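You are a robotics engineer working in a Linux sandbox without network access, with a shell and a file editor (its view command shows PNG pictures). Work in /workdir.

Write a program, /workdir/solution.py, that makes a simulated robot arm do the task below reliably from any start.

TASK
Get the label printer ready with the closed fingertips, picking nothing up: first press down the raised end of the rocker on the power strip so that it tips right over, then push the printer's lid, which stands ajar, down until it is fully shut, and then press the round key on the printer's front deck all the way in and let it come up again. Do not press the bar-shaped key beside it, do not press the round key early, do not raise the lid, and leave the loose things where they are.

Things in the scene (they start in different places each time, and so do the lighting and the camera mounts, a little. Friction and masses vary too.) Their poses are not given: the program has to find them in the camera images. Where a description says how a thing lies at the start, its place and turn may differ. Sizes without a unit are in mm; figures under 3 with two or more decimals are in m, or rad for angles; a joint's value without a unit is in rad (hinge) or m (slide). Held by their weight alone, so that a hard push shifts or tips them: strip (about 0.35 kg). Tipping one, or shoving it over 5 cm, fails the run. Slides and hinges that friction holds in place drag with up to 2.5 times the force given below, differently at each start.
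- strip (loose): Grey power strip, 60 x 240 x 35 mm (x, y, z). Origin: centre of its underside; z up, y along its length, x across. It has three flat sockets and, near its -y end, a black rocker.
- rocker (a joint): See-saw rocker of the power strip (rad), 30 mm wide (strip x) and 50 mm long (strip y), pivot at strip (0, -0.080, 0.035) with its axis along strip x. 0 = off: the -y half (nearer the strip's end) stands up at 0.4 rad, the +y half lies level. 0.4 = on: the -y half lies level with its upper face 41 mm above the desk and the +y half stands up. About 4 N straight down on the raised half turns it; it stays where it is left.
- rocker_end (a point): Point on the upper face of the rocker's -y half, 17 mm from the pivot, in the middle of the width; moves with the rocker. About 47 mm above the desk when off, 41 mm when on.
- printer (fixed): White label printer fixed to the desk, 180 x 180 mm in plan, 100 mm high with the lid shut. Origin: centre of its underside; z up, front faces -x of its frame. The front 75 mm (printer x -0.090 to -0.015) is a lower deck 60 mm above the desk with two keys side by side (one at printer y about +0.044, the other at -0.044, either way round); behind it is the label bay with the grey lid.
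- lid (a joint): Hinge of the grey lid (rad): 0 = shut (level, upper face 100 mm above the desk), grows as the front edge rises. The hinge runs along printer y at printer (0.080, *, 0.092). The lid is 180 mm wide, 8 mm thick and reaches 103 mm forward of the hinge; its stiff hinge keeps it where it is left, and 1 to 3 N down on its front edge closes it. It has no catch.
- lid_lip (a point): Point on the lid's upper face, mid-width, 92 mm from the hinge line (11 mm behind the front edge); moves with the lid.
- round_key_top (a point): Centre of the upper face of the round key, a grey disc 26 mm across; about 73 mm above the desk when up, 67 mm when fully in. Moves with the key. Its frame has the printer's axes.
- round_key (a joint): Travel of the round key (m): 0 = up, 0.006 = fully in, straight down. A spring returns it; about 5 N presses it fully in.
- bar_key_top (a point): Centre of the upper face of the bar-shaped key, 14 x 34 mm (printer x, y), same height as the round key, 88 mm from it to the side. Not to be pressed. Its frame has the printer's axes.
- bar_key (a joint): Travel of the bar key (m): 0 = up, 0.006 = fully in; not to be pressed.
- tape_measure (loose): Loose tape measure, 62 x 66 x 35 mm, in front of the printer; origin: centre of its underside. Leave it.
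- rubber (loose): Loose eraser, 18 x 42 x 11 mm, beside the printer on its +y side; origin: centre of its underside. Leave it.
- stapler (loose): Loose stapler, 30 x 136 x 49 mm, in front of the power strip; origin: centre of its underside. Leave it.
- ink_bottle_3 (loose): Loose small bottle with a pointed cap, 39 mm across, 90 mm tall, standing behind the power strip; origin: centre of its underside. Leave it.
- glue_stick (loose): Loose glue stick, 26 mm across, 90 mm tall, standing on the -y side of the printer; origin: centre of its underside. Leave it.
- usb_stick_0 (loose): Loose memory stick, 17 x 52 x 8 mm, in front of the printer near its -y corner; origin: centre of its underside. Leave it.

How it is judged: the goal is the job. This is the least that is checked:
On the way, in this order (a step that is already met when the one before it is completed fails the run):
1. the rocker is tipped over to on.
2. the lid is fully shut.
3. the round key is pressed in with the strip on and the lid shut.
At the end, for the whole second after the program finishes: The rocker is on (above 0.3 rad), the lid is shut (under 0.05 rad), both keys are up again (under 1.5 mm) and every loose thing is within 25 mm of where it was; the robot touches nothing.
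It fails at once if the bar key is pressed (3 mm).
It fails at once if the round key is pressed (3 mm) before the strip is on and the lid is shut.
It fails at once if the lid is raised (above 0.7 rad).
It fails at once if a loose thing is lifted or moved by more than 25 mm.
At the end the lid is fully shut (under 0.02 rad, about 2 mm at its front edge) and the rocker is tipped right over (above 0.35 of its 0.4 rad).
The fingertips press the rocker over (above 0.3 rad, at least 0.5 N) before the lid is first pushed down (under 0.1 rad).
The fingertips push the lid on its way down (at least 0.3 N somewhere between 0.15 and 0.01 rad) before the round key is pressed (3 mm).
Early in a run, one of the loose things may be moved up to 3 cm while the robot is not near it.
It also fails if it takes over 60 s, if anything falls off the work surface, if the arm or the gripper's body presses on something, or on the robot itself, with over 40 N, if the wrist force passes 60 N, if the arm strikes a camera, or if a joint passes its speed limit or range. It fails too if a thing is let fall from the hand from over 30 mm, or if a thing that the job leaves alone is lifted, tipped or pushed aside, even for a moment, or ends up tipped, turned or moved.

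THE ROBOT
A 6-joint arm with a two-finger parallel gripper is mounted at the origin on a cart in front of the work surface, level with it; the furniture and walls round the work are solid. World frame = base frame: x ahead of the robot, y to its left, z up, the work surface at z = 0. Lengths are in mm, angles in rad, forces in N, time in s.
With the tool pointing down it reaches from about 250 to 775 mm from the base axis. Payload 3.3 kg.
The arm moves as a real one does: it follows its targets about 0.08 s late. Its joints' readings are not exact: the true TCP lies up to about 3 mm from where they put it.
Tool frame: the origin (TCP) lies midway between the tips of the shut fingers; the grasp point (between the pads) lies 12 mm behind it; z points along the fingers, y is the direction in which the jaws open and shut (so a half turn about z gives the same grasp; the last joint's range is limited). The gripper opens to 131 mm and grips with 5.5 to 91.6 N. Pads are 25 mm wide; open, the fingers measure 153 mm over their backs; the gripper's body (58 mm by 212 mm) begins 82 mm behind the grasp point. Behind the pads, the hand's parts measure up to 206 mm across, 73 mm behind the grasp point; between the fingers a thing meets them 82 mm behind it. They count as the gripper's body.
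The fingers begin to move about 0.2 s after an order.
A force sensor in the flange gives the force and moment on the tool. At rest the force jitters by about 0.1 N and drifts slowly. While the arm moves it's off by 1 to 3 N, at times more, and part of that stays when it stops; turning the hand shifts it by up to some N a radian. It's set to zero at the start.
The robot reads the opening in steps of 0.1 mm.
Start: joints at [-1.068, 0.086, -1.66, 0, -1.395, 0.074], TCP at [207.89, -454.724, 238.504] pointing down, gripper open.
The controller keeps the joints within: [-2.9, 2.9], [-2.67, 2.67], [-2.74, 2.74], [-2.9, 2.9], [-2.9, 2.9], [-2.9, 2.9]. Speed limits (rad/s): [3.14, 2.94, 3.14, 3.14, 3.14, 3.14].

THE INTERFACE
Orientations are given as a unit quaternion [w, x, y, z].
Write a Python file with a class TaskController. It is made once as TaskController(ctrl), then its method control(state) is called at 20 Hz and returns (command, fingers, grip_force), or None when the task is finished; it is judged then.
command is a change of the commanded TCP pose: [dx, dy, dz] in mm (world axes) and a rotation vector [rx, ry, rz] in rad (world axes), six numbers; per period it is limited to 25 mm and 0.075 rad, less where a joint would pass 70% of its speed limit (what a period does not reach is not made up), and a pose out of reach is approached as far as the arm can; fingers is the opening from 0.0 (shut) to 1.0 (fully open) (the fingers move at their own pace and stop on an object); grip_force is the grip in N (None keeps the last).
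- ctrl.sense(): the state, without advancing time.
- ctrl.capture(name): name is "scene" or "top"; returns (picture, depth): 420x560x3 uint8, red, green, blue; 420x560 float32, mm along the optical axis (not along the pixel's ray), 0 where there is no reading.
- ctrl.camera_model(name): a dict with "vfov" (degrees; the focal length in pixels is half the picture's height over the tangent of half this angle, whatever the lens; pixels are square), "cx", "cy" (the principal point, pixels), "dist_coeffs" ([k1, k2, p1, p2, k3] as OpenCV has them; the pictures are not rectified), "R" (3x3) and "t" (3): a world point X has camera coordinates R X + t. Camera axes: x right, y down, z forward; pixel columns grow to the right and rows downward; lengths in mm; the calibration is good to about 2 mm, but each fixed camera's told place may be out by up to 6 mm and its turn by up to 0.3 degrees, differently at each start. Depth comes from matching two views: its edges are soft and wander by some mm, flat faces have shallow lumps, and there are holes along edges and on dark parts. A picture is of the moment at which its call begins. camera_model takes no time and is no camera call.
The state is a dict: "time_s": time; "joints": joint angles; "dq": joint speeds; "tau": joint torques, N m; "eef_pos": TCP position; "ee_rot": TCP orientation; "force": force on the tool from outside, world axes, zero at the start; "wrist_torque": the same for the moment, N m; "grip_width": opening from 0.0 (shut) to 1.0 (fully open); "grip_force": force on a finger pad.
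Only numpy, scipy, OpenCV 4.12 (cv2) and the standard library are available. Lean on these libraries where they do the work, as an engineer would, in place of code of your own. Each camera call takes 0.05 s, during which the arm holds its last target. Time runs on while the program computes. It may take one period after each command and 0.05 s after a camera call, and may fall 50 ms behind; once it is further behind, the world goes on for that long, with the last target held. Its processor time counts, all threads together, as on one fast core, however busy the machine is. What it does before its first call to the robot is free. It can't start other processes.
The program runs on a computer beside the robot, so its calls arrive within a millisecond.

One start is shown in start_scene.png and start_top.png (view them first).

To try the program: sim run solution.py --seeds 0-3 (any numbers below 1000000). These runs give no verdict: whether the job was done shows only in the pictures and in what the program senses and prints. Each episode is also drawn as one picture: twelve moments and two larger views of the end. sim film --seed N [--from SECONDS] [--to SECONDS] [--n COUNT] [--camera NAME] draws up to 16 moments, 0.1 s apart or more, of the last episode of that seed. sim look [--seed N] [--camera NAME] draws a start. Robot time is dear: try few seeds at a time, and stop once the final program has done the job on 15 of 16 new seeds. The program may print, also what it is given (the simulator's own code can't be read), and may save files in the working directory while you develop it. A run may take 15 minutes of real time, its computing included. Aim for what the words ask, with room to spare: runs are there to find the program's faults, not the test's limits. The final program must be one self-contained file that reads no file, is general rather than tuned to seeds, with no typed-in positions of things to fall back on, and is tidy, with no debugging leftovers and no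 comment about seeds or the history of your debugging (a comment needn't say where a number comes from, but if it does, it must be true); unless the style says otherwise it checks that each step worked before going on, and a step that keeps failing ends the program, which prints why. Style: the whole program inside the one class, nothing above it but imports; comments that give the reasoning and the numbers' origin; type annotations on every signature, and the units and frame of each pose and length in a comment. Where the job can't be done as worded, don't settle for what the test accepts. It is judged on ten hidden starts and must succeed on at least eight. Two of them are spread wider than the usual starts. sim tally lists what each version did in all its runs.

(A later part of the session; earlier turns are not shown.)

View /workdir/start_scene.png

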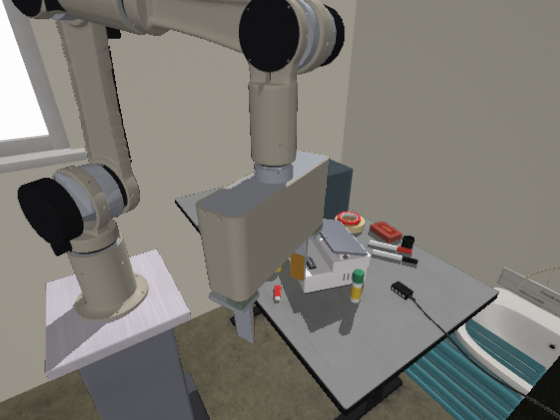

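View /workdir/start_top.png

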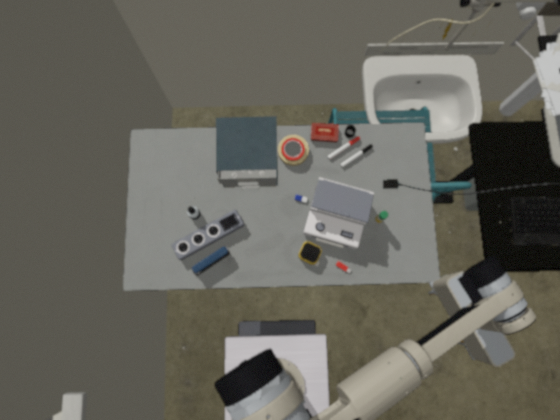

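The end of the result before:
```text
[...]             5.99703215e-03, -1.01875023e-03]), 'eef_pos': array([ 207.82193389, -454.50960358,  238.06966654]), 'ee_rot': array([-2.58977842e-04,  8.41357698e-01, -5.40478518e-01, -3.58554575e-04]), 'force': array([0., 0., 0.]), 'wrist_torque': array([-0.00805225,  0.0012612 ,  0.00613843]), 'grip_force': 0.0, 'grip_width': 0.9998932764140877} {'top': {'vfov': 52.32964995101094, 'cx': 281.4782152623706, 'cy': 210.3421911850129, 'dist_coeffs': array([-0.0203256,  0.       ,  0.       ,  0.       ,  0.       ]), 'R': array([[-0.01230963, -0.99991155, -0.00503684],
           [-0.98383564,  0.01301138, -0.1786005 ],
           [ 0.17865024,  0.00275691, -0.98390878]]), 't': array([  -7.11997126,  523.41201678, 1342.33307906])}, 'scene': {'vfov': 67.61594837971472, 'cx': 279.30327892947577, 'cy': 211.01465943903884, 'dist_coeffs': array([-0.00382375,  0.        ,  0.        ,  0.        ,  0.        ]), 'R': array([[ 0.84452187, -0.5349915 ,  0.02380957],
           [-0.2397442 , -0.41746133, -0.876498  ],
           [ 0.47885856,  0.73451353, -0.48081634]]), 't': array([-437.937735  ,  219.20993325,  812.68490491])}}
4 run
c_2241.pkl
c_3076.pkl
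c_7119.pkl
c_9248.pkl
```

```bash
cd /workdir; cat > util.py <<'E'
import numpy as np,cv2,pickle,glob
def rays(m):
    f=210/np.tan(np.radians(m['vfov'])/2)
    K=np.array([[f,0,m['cx']],[0,f,m['cy']],[0,0,1]])
    u,v=np.meshgrid(np.arange(560.),np.arange(420.))
    p=cv2.undistortPoints(np.stack([u,v],-1).reshape(-1,1,2),K,m['dist_coeffs']).reshape(420,560,2)
    return np.dstack([p,np.ones((420,560))]),K
def cloud(m,d):
    r,K=rays(m)
    return (r*d[...,None]-m['t'])@m['R']
def col(z,lo,hi):
    return cv2.applyColorMap(np.clip((np.nan_to_num(z,nan=lo)-lo)/(hi-lo)*255,0,255).astype(np.uint8),cv2.COLORMAP_TURBO)
E
python3 -c "
from util import *
rows=[]
for f in sorted(glob.glob('data/c_*'))[:4]:
    d=pickle.load(open(f,'rb'));m=d['m']['top']
    print(-m['R'].T@m['t'], -d['m']['scene']['R'].T@d['m']['scene']['t'])
    D=np.array([x[1] for x in d['top']]);D[D==0]=np.nan
    print('temporal sd',np.nanmedian(np.nanstd(D[:,150:270,150:420],0)))
    I=np.mean([x[0] for x in d['top']],0).astype(np.uint8)[...,::-1]
    z=cloud(m,np.nanmean(D,0))[...,2];z1=cloud(m,D[0])[...,2]
    print(np.nanmedian(z[230:265,230:280]),np.nanstd(z[240:265,240:280]),np.nanstd(z1[240:265,240:280]))
    s=np.s_[140:280,130:430]
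    rows.append(np.hstack([cv2.resize(a[s],None,fx=2.2,fy=2.2,interpolation=cv2.INTER_CUBIC) for a in (I,col(z1,-20,150),col(z,-20,150))]))
cv2.imwrite('m.png',np.vstack(rows))
" 2>&1 | grep -v -i warn
```

View /workdir/m.png

```text
  var = nanvar(a, axis=axis, dtype=dtype, out=out, ddof=ddof,
[ 259.80531057  -17.20422951 1419.26218721] [  23.68820225 -751.38548758  589.0523552 ]
temporal sd 3.1606512
6.086904138980291 2.4474797238738306 3.844663322039245
[2.73757158e+02 1.01093063e+00 1.39487697e+03] [  28.35315856 -751.08551787  580.46019033]
temporal sd 3.0737576
0.8585548424877476 2.338429796923656 3.539861037848895
[ 275.05562089  -17.63035094 1414.17909211] [  33.24118373 -739.70935495  593.31636009]
temporal sd 3.1363893
1.9344475172212907 4.518806726149158 4.676819403377521
[ 273.53338792   -9.67966392 1390.3932156 ] [  44.52426163 -732.70068024  583.12933392]
temporal sd 3.0676153
-12.452606369662334 2.6784800590893973 4.675590224467916
```

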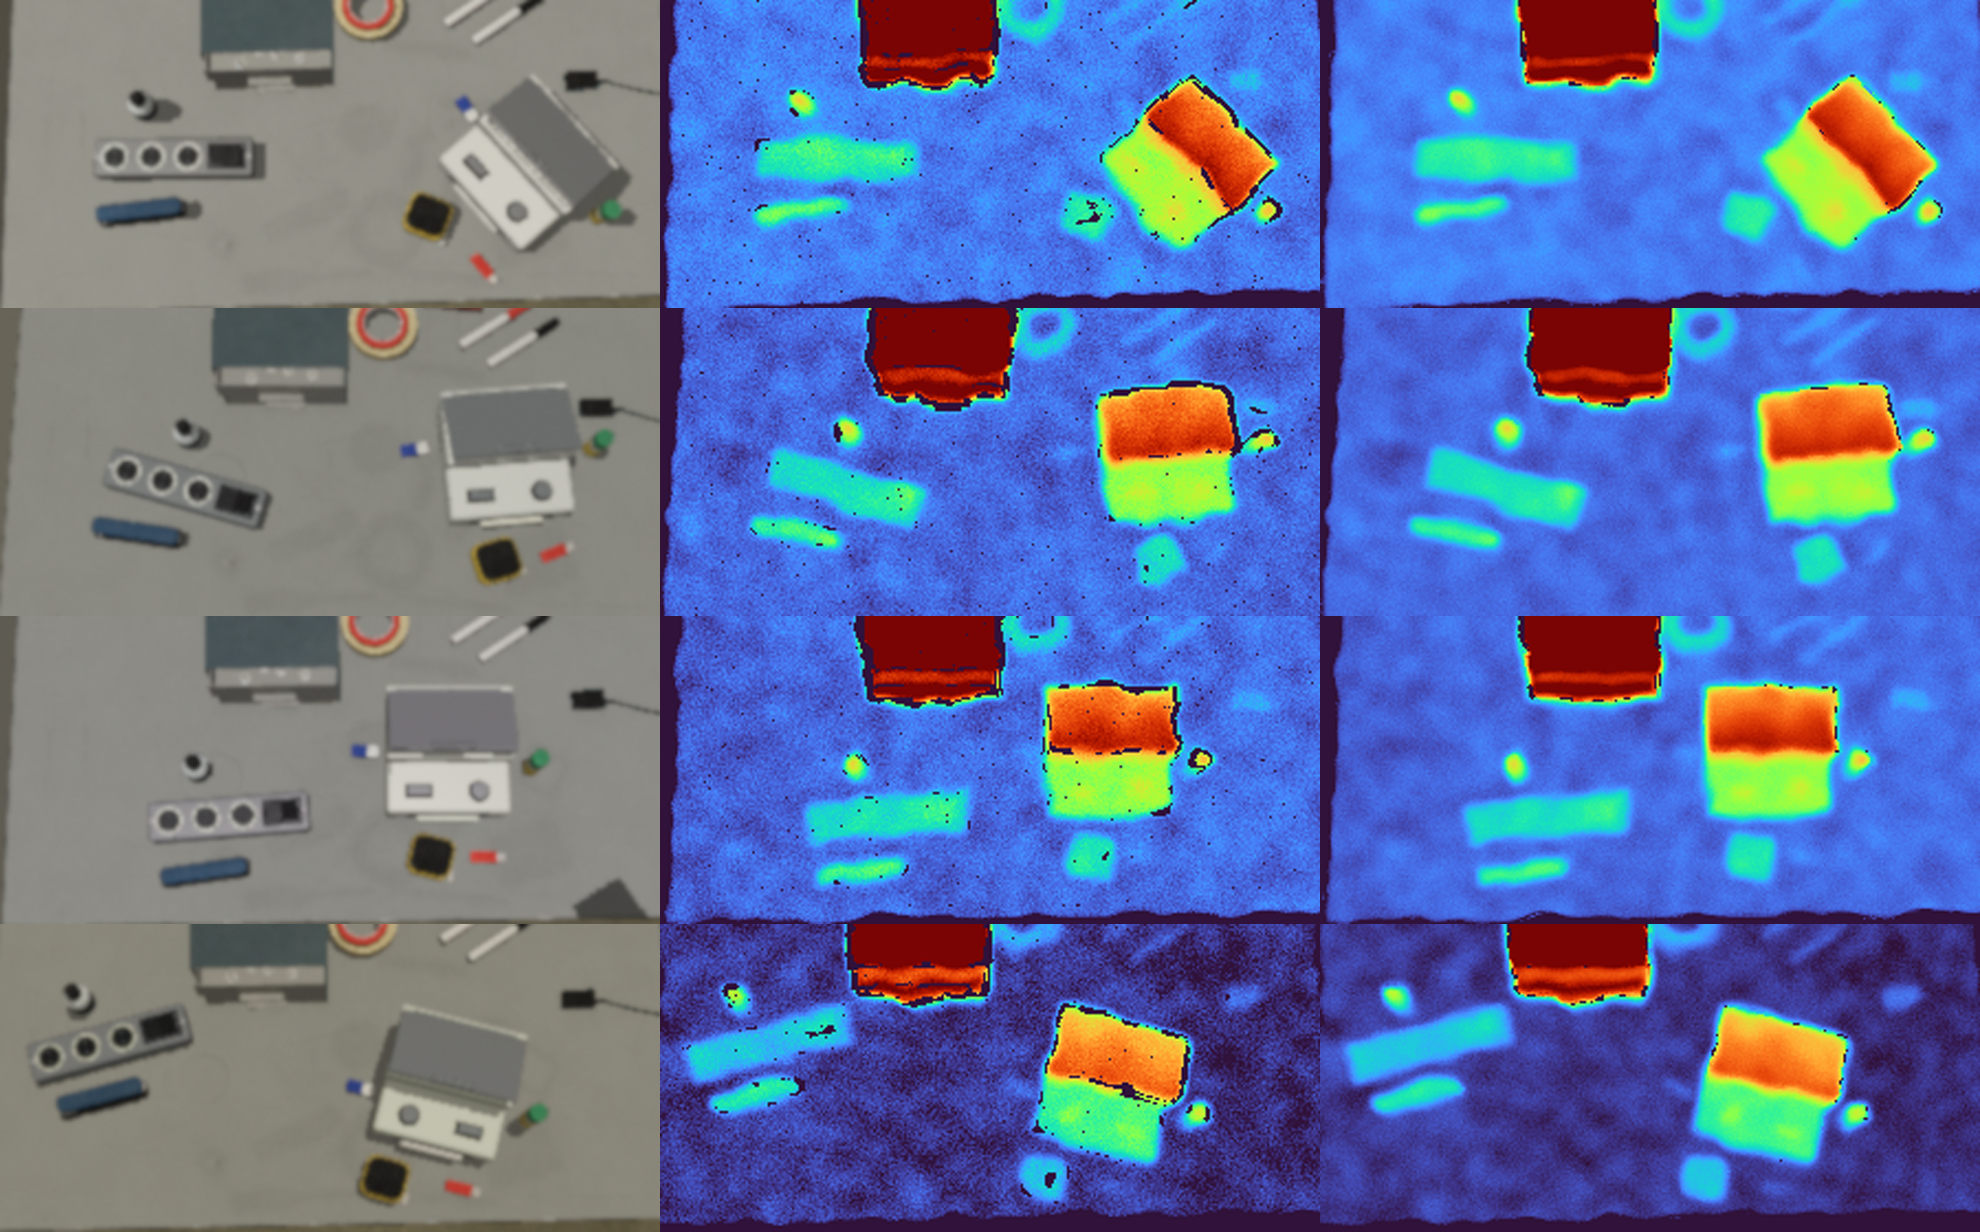

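```bash
cd /workdir; cat > cap2.py <<'E'
import numpy as np, pickle
from scipy.spatial.transform import Rotation as Ro
def rot(yaw,tilt=0): return Ro.from_euler('z',yaw)*Ro.from_euler('y',-tilt)*Ro.from_euler('x',np.pi)
class TaskController:
    def __init__(s, ctrl):
        s.c=ctrl; s.g=s.run()
    def control(s, st):
        s.st=st
        c=next(s.g,None)
        return None if c is None else (c,0.0,20.)
    def go(s,p,R):
        for k in range(2):
            p0=s.st['eef_pos'];R0=Ro.from_quat(s.st['ee_rot'],scalar_first=True)
            d=np.r_[np.array(p)-p0,(R*R0.inv()).as_rotvec()]
            n=int(max(np.linalg.norm(d[:3])/12,np.linalg.norm(d[3:])/.04))+2
            u=np.diff((1-np.cos(np.linspace(0,np.pi,n+1)))/2)
            for a in u: yield d*a
            for i in range(5): yield np.zeros(6)
    def run(s):
        out={'m':{n:s.c.camera_model(n) for n in('top','scene')},'v':[]}
        def snap():
            out['v'].append(dict(st=s.c.sense(),top=[s.c.capture('top') for i in range(4)],scene=[s.c.capture('scene') for i in range(2)]))
            print(np.round(s.st['eef_pos'],1),np.round(s.st['joints'],3),np.round(s.st['force'],2))
        snap()
        for p,y,t in [((230,-430,240),-1.1,0),((330,-380,240),.6,0),((430,-200,220),-.43,0),((430,-200,220),-.43,.9),((450,280,200),.55,.9),((450,280,150),.55,0)]:
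            yield from s.go(p,rot(y,t)); snap()
        pickle.dump(out,open('/workdir/data/h_%d.pkl'%int(abs(out['m']['top']['t'][0])*1000),'wb'))
E
sim run cap2.py --seeds 3; python3 -c "
from util import *
d=pickle.load(open(glob.glob('data/h_*')[0],'rb'))
v=d['v'][1:]
a=[np.hstack([x[c][0][0][...,::-1] for x in v[i:i+3]]) for i in (0,3) for c in ('top','scene')]
cv2.imwrite('m.png',np.vstack(a))"
```

View /workdir/m.png

```text
seed 3: stopped at 13.95 s: the program stopped with an error, or used up its computing time (13.95 s)
  peaks (forces smoothed over 0.04 s; joint_speed as a share of its limit): {'wrist_N': 2.92, 'joint_speed': 0.54}
  printed:
    Traceback (most recent call last):
      File "/workdir/cap2.py", line 9, in control
        c=next(s.g,None)
      File "/workdir/cap2.py", line 27, in run
        pickle.dump(out,open('/workdir/data/h_%d.pkl'%int(abs(out['m']['top']['t'][0])*1000),'wb'))
        ~~~~~~~~~~~^^^^^^^^^^^^^^^^^^^^^^^^^^^^^^^^^^^^^^^^^^^^^^^^^^^^^^^^^^^^^^^^^^^^^^^^^^^^^^^^
    OSError: [Errno 27] File too large
    [ 207.8 -454.5  238.1] [-1.068  0.087 -1.661  0.    -1.395  0.074] [0. 0. 0.]
    [ 229.7 -428.8  238.5] [-1.003  0.055 -1.693  0.    -1.397  0.096] [ 0.11 -0.27 -0.19]
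    [ 330.8 -380.8  240.8] [-7.810e-01  9.400e-02 -1.647e+00 -1.000e-03 -1.398e+00 -1.382e+00] [-1.73 -0.45 -0.17]
    [ 430.3 -199.3  219.4] [-0.356  0.03  -1.76   0.    -1.351  0.073] [-0.69  0.31  0.11]
    [ 431.9 -199.2  221.9] [-0.271 -0.697 -2.61  -0.361 -0.353  0.435] [-0.9  -0.37 -1.12]
    [450.  280.8 200.5] [ 0.672 -0.432 -2.544 -0.621 -0.162  0.691] [-1.54 -0.53 -0.96]
    [449.6 279.4 151.4] [ 0.626  0.217 -1.704 -0.    -1.22   0.076] [-0.8   0.09 -0.78]
seed 3 drawn, picture: /workdir/pics/film_5_3.png
1 run
Traceback (most recent call last):
  File "<string>", line 3, in <module>
    d=pickle.load(open(glob.glob('data/h_*')[0],'rb'))
_pickle.UnpicklingError: pickle data was truncated
```

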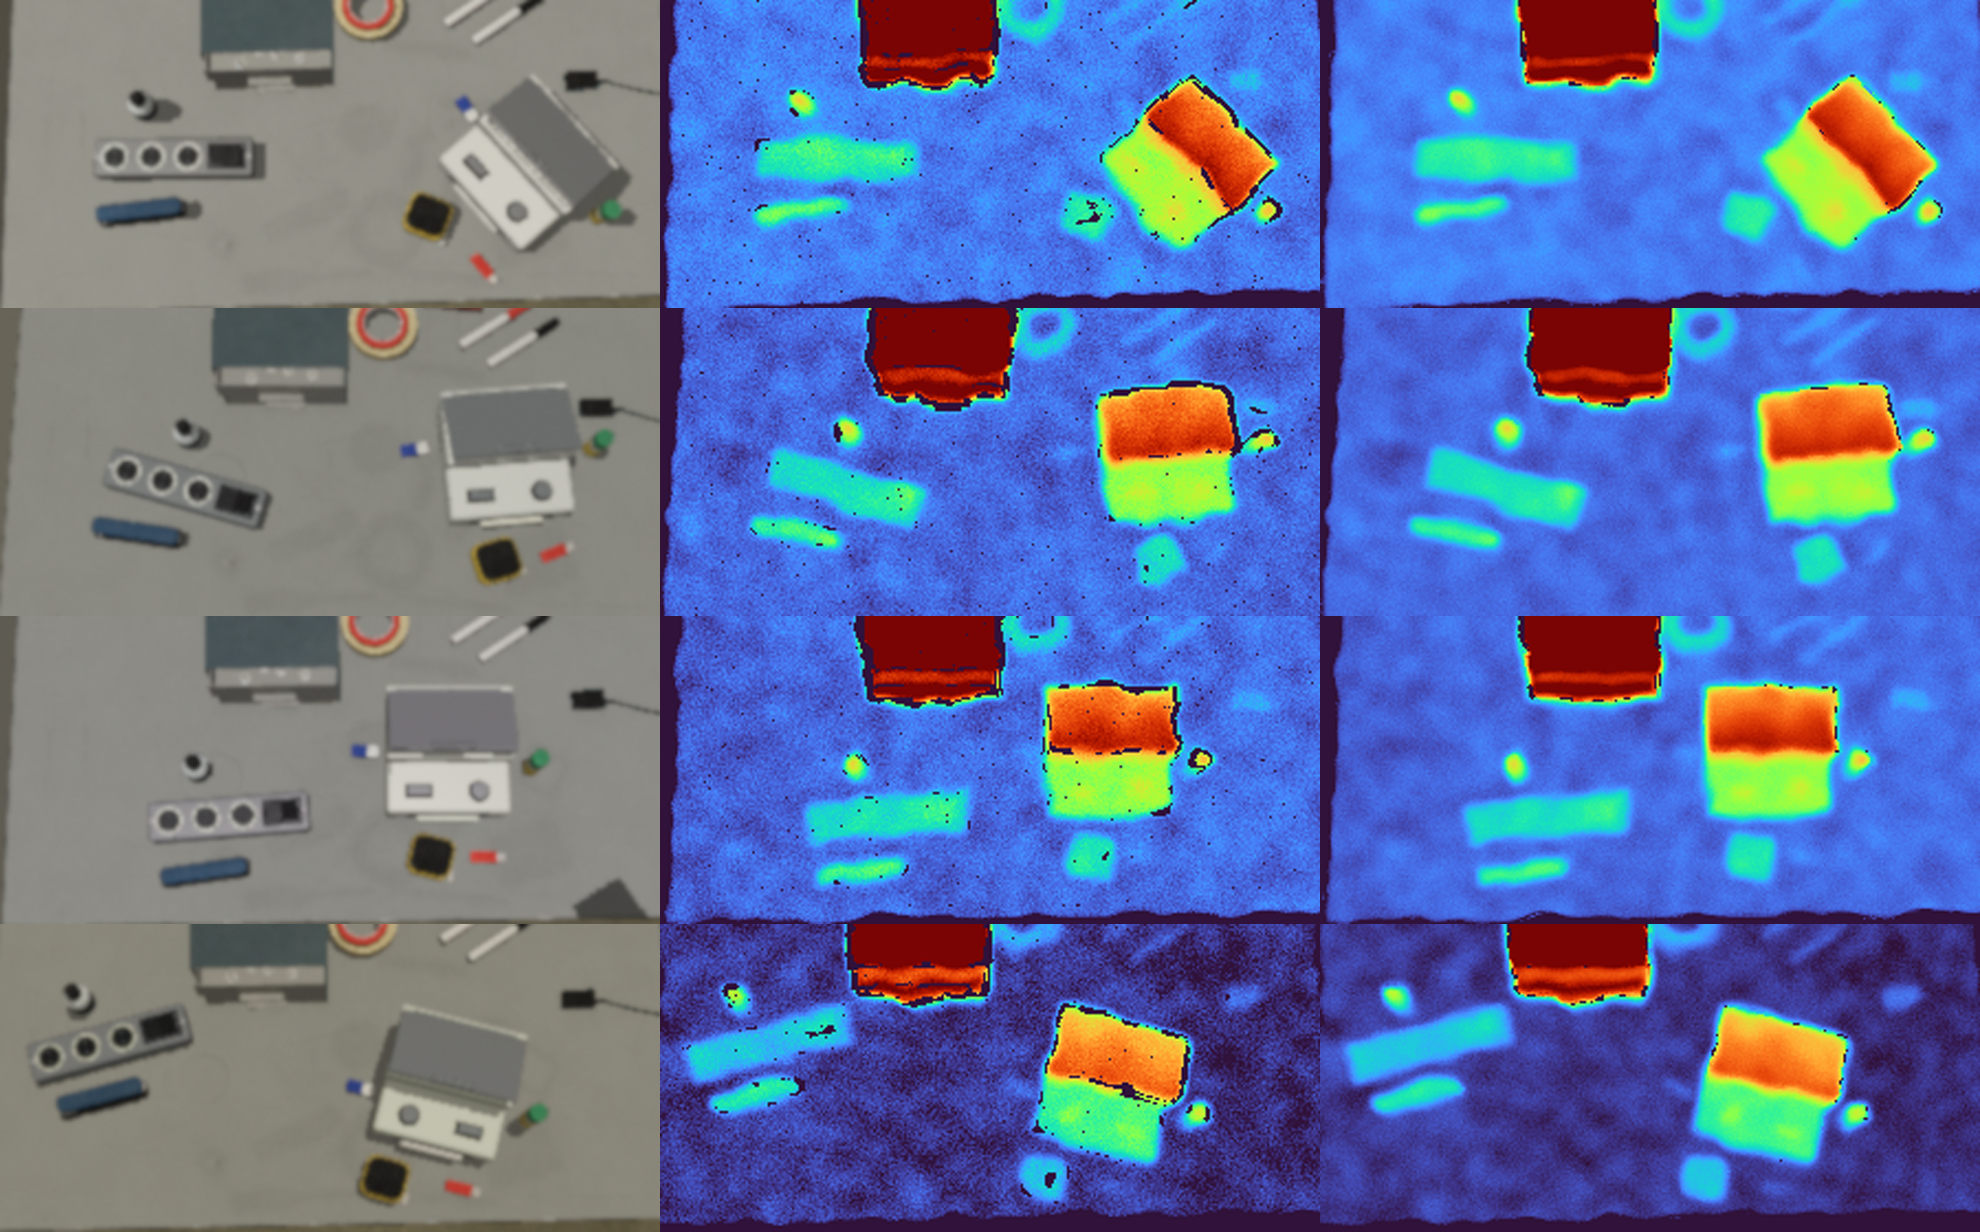

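View /workdir/pics/film_5_3.png

```bash
cd /workdir; ls -la data; cat > rec.py <<'E'
import pickle,glob,numpy as np,cv2
f=open(glob.glob('data/h_*')[0],'rb')
u=pickle._Unpickler(f)
try: u.load()
except Exception as e: print(repr(e))
vs=[o for o in u.memo.values() if isinstance(o,dict) and 'scene' in o and 'st' in o]
m=[o for o in u.memo.values() if isinstance(o,dict) and 'vfov' in o]
print(len(vs));pickle.dump(dict(m=dict(top=m[0],scene=m[1]),v=vs),open('data/hand.pkl','wb'))
v=vs[1:]
cv2.imwrite('m.png',np.vstack([np.hstack([x[c][0][0][...,::-1] for x in v]) for c in ('top','scene')]))
E
python3 rec.py
```

View /workdir/m.png

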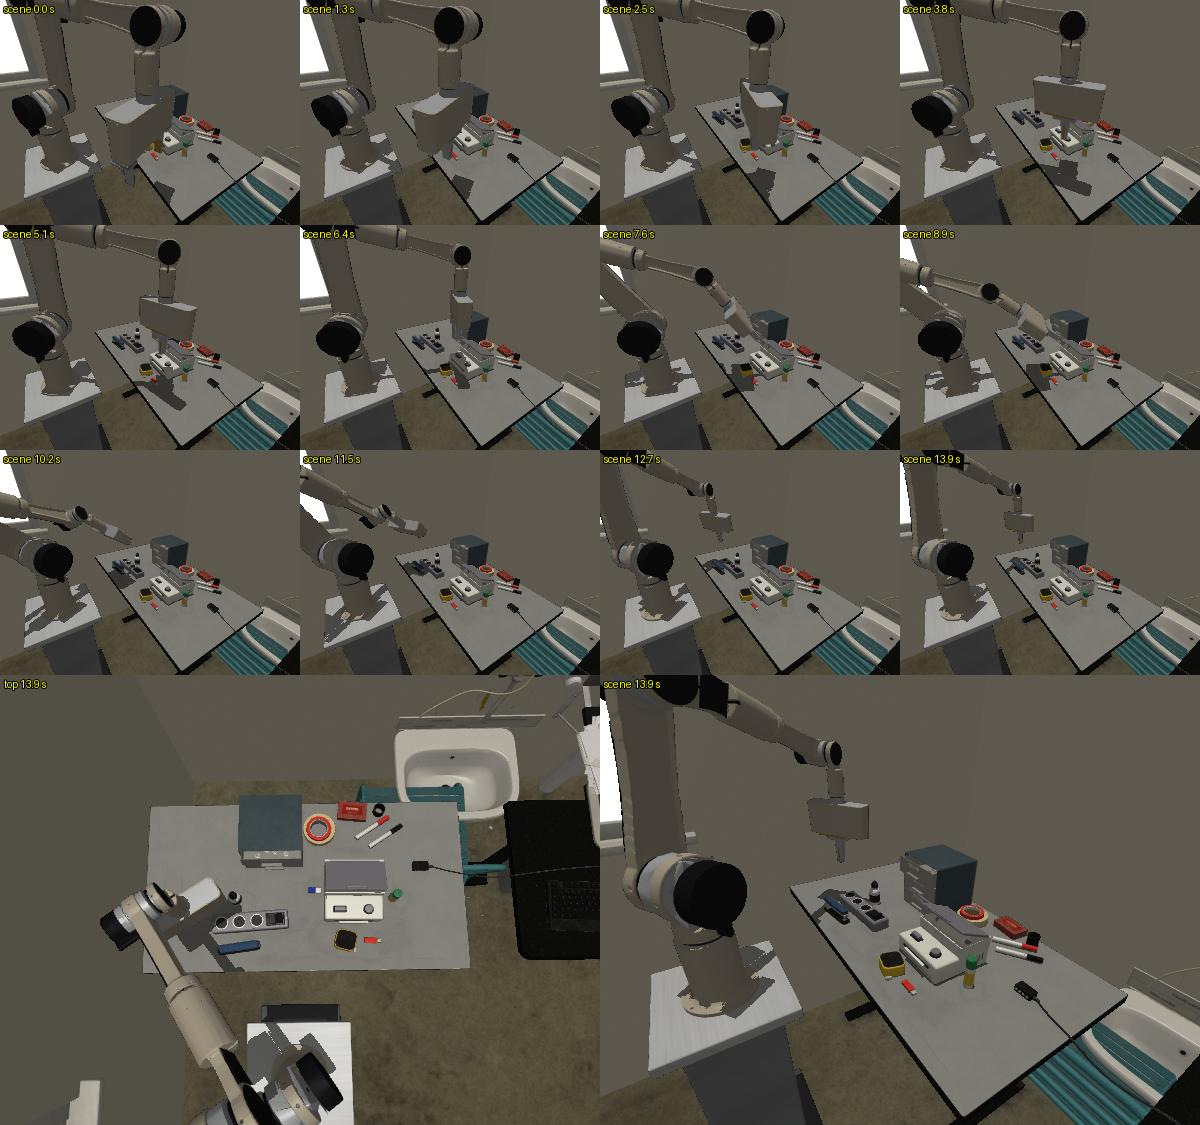

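```text
total 110584
drwxr-xr-x 2 agent agent     4096 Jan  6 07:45 .
drwxr-xr-x 4 agent agent     4096 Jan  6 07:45 ..
-rw-r--r-- 1 agent agent 11526857 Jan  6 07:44 c_2241.pkl
-rw-r--r-- 1 agent agent 11526857 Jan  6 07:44 c_3076.pkl
-rw-r--r-- 1 agent agent 11526857 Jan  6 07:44 c_7119.pkl
-rw-r--r-- 1 agent agent 11526857 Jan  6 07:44 c_9248.pkl
-rw-r--r-- 1 agent agent 67108864 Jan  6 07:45 h_7119.pkl
EOFError()
6
```

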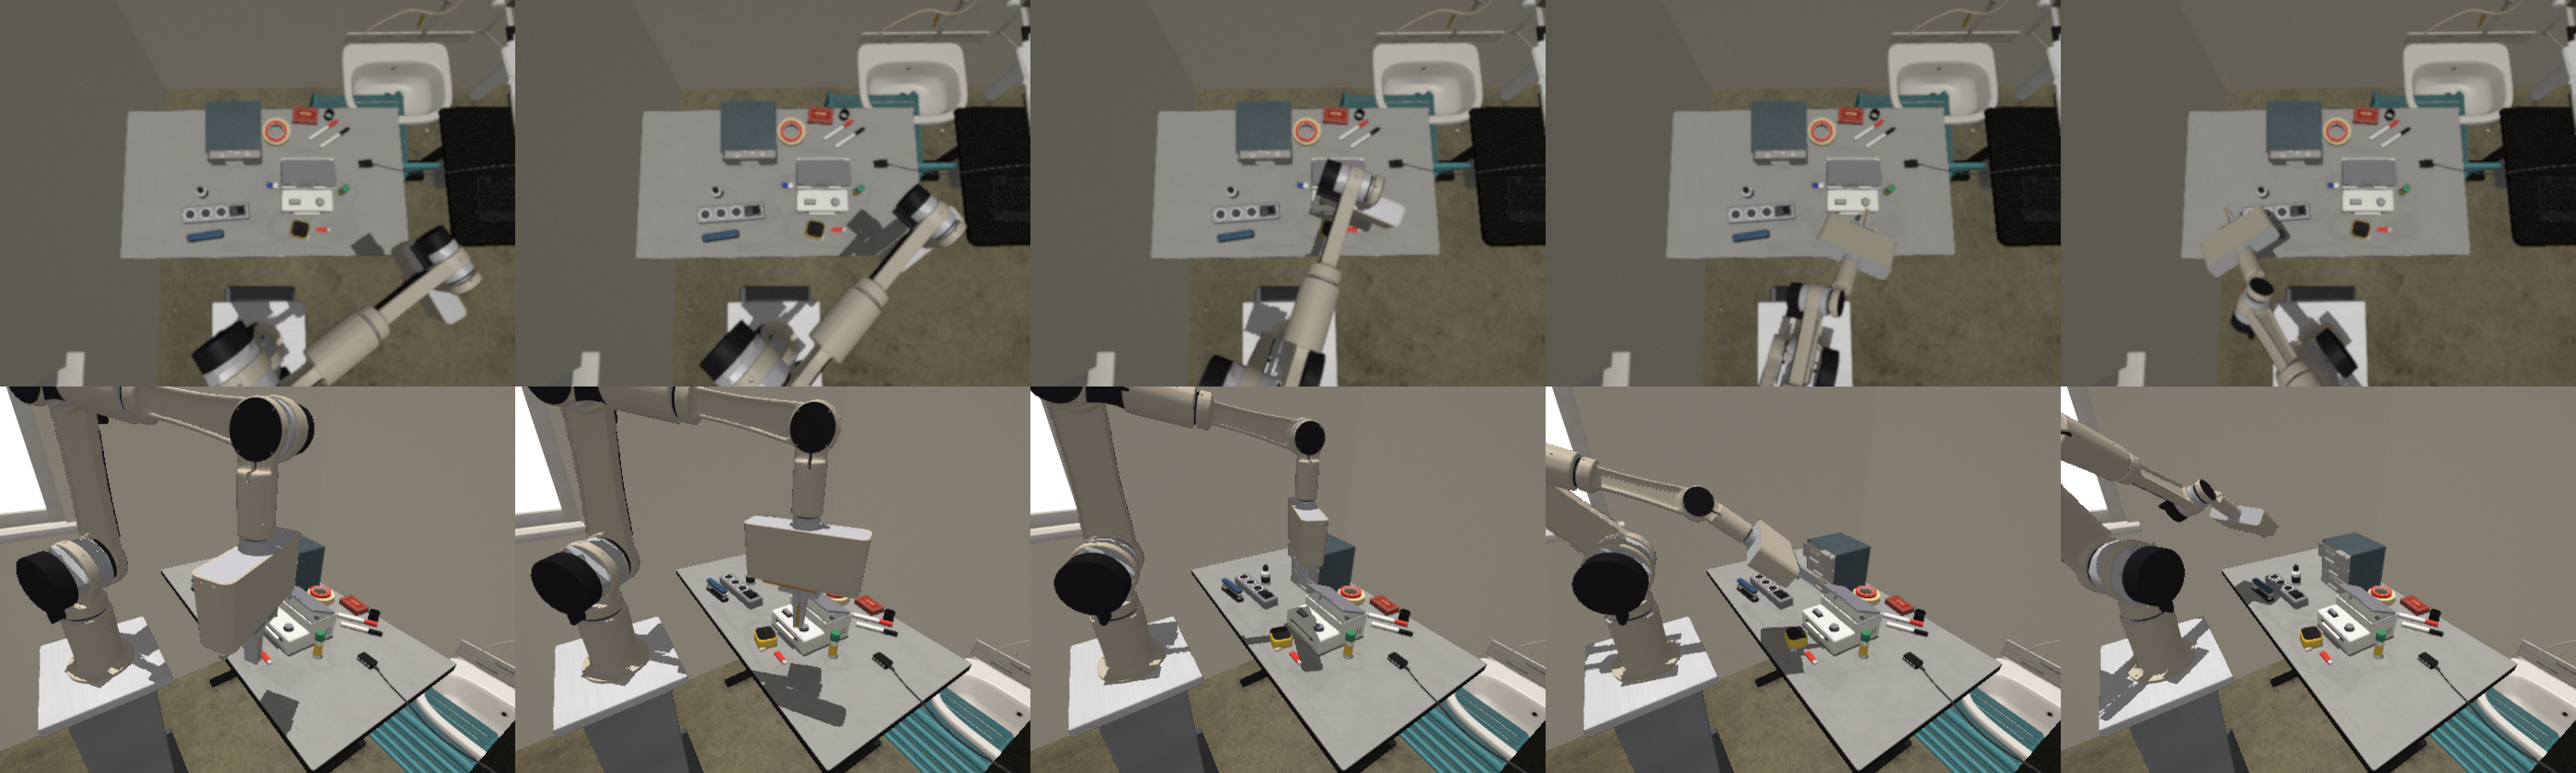

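```bash
cd /workdir; rm data/h_7119.pkl; cat >> util.py <<'E'
from scipy.spatial.transform import Rotation as Ro
def proj(m,X):
    f=210/np.tan(np.radians(m['vfov'])/2)
    c=X@m['R'].T+m['t'];p=c[...,:2]/c[...,2:]
    p=p*(1+m['dist_coeffs'][0]*(p**2).sum(-1,keepdims=True))
    return (p*f+[m['cx'],m['cy']]).astype(np.float32)
def ortho(m,I,o,a,b,ra,rb,s=.4):
    A,B=np.meshgrid(np.arange(*ra,s),np.arange(*rb,s))
    return cv2.remap(I,proj(m,np.array(o)+A[...,None]*np.array(a)+B[...,None]*np.array(b)),None,cv2.INTER_CUBIC)
E
python3 -c "
from util import *
d=pickle.load(open('data/hand.pkl','rb'))
out=[]
for i,c,ax,off in [(1,'scene',0,-11),(2,'scene',1,-12),(3,'scene',0,-11),(4,'top',1,12),(5,'top',1,12),(5,'top',1,29)]:
    v=d['v'][i];R=Ro.from_quat(v['st']['ee_rot'],scalar_first=True).as_matrix()
    I=np.mean([x[0] for x in v[c]],0).astype(np.uint8)[...,::-1].copy()
    o=ortho(d['m'][c],I,v['st']['eef_pos']+off*R[:,1-ax]*(1),R[:,ax],R[:,2],(-130,130),(-240,30),.5)
    for z in (0,-50,-94): cv2.line(o,(0,int((240+z)*2)),(200,int((240+z)*2)),(0,0,255))
    cv2.circle(o,(260,480),2,(0,255,0),-1)
    out.append(o)
cv2.imwrite('m.png',np.vstack([np.hstack(out[:3]),np.hstack(out[3:])]))
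v=d['v'][5]
I=np.mean([x[0] for x in d['v'][0]['top']],0).astype(np.uint8)[...,::-1].copy()
a=ortho(d['m']['top'],I,(470,200,38),(0,-1,0),(-1,0,0),(-180,180),(-130,130))
b=ortho(d['m']['top'],I,(540,-100,65),(0,-1,0),(-1,0,0),(-180,180),(-130,130))
S=v['scene'][0][0][...,::-1]
s=cv2.resize(S[200:310,170:410],(1800,825),interpolation=cv2.INTER_CUBIC)
cv2.imwrite('m2.png',np.vstack([np.hstack([a,b]),s]))
"
```

View /workdir/m.png

View /workdir/m2.png

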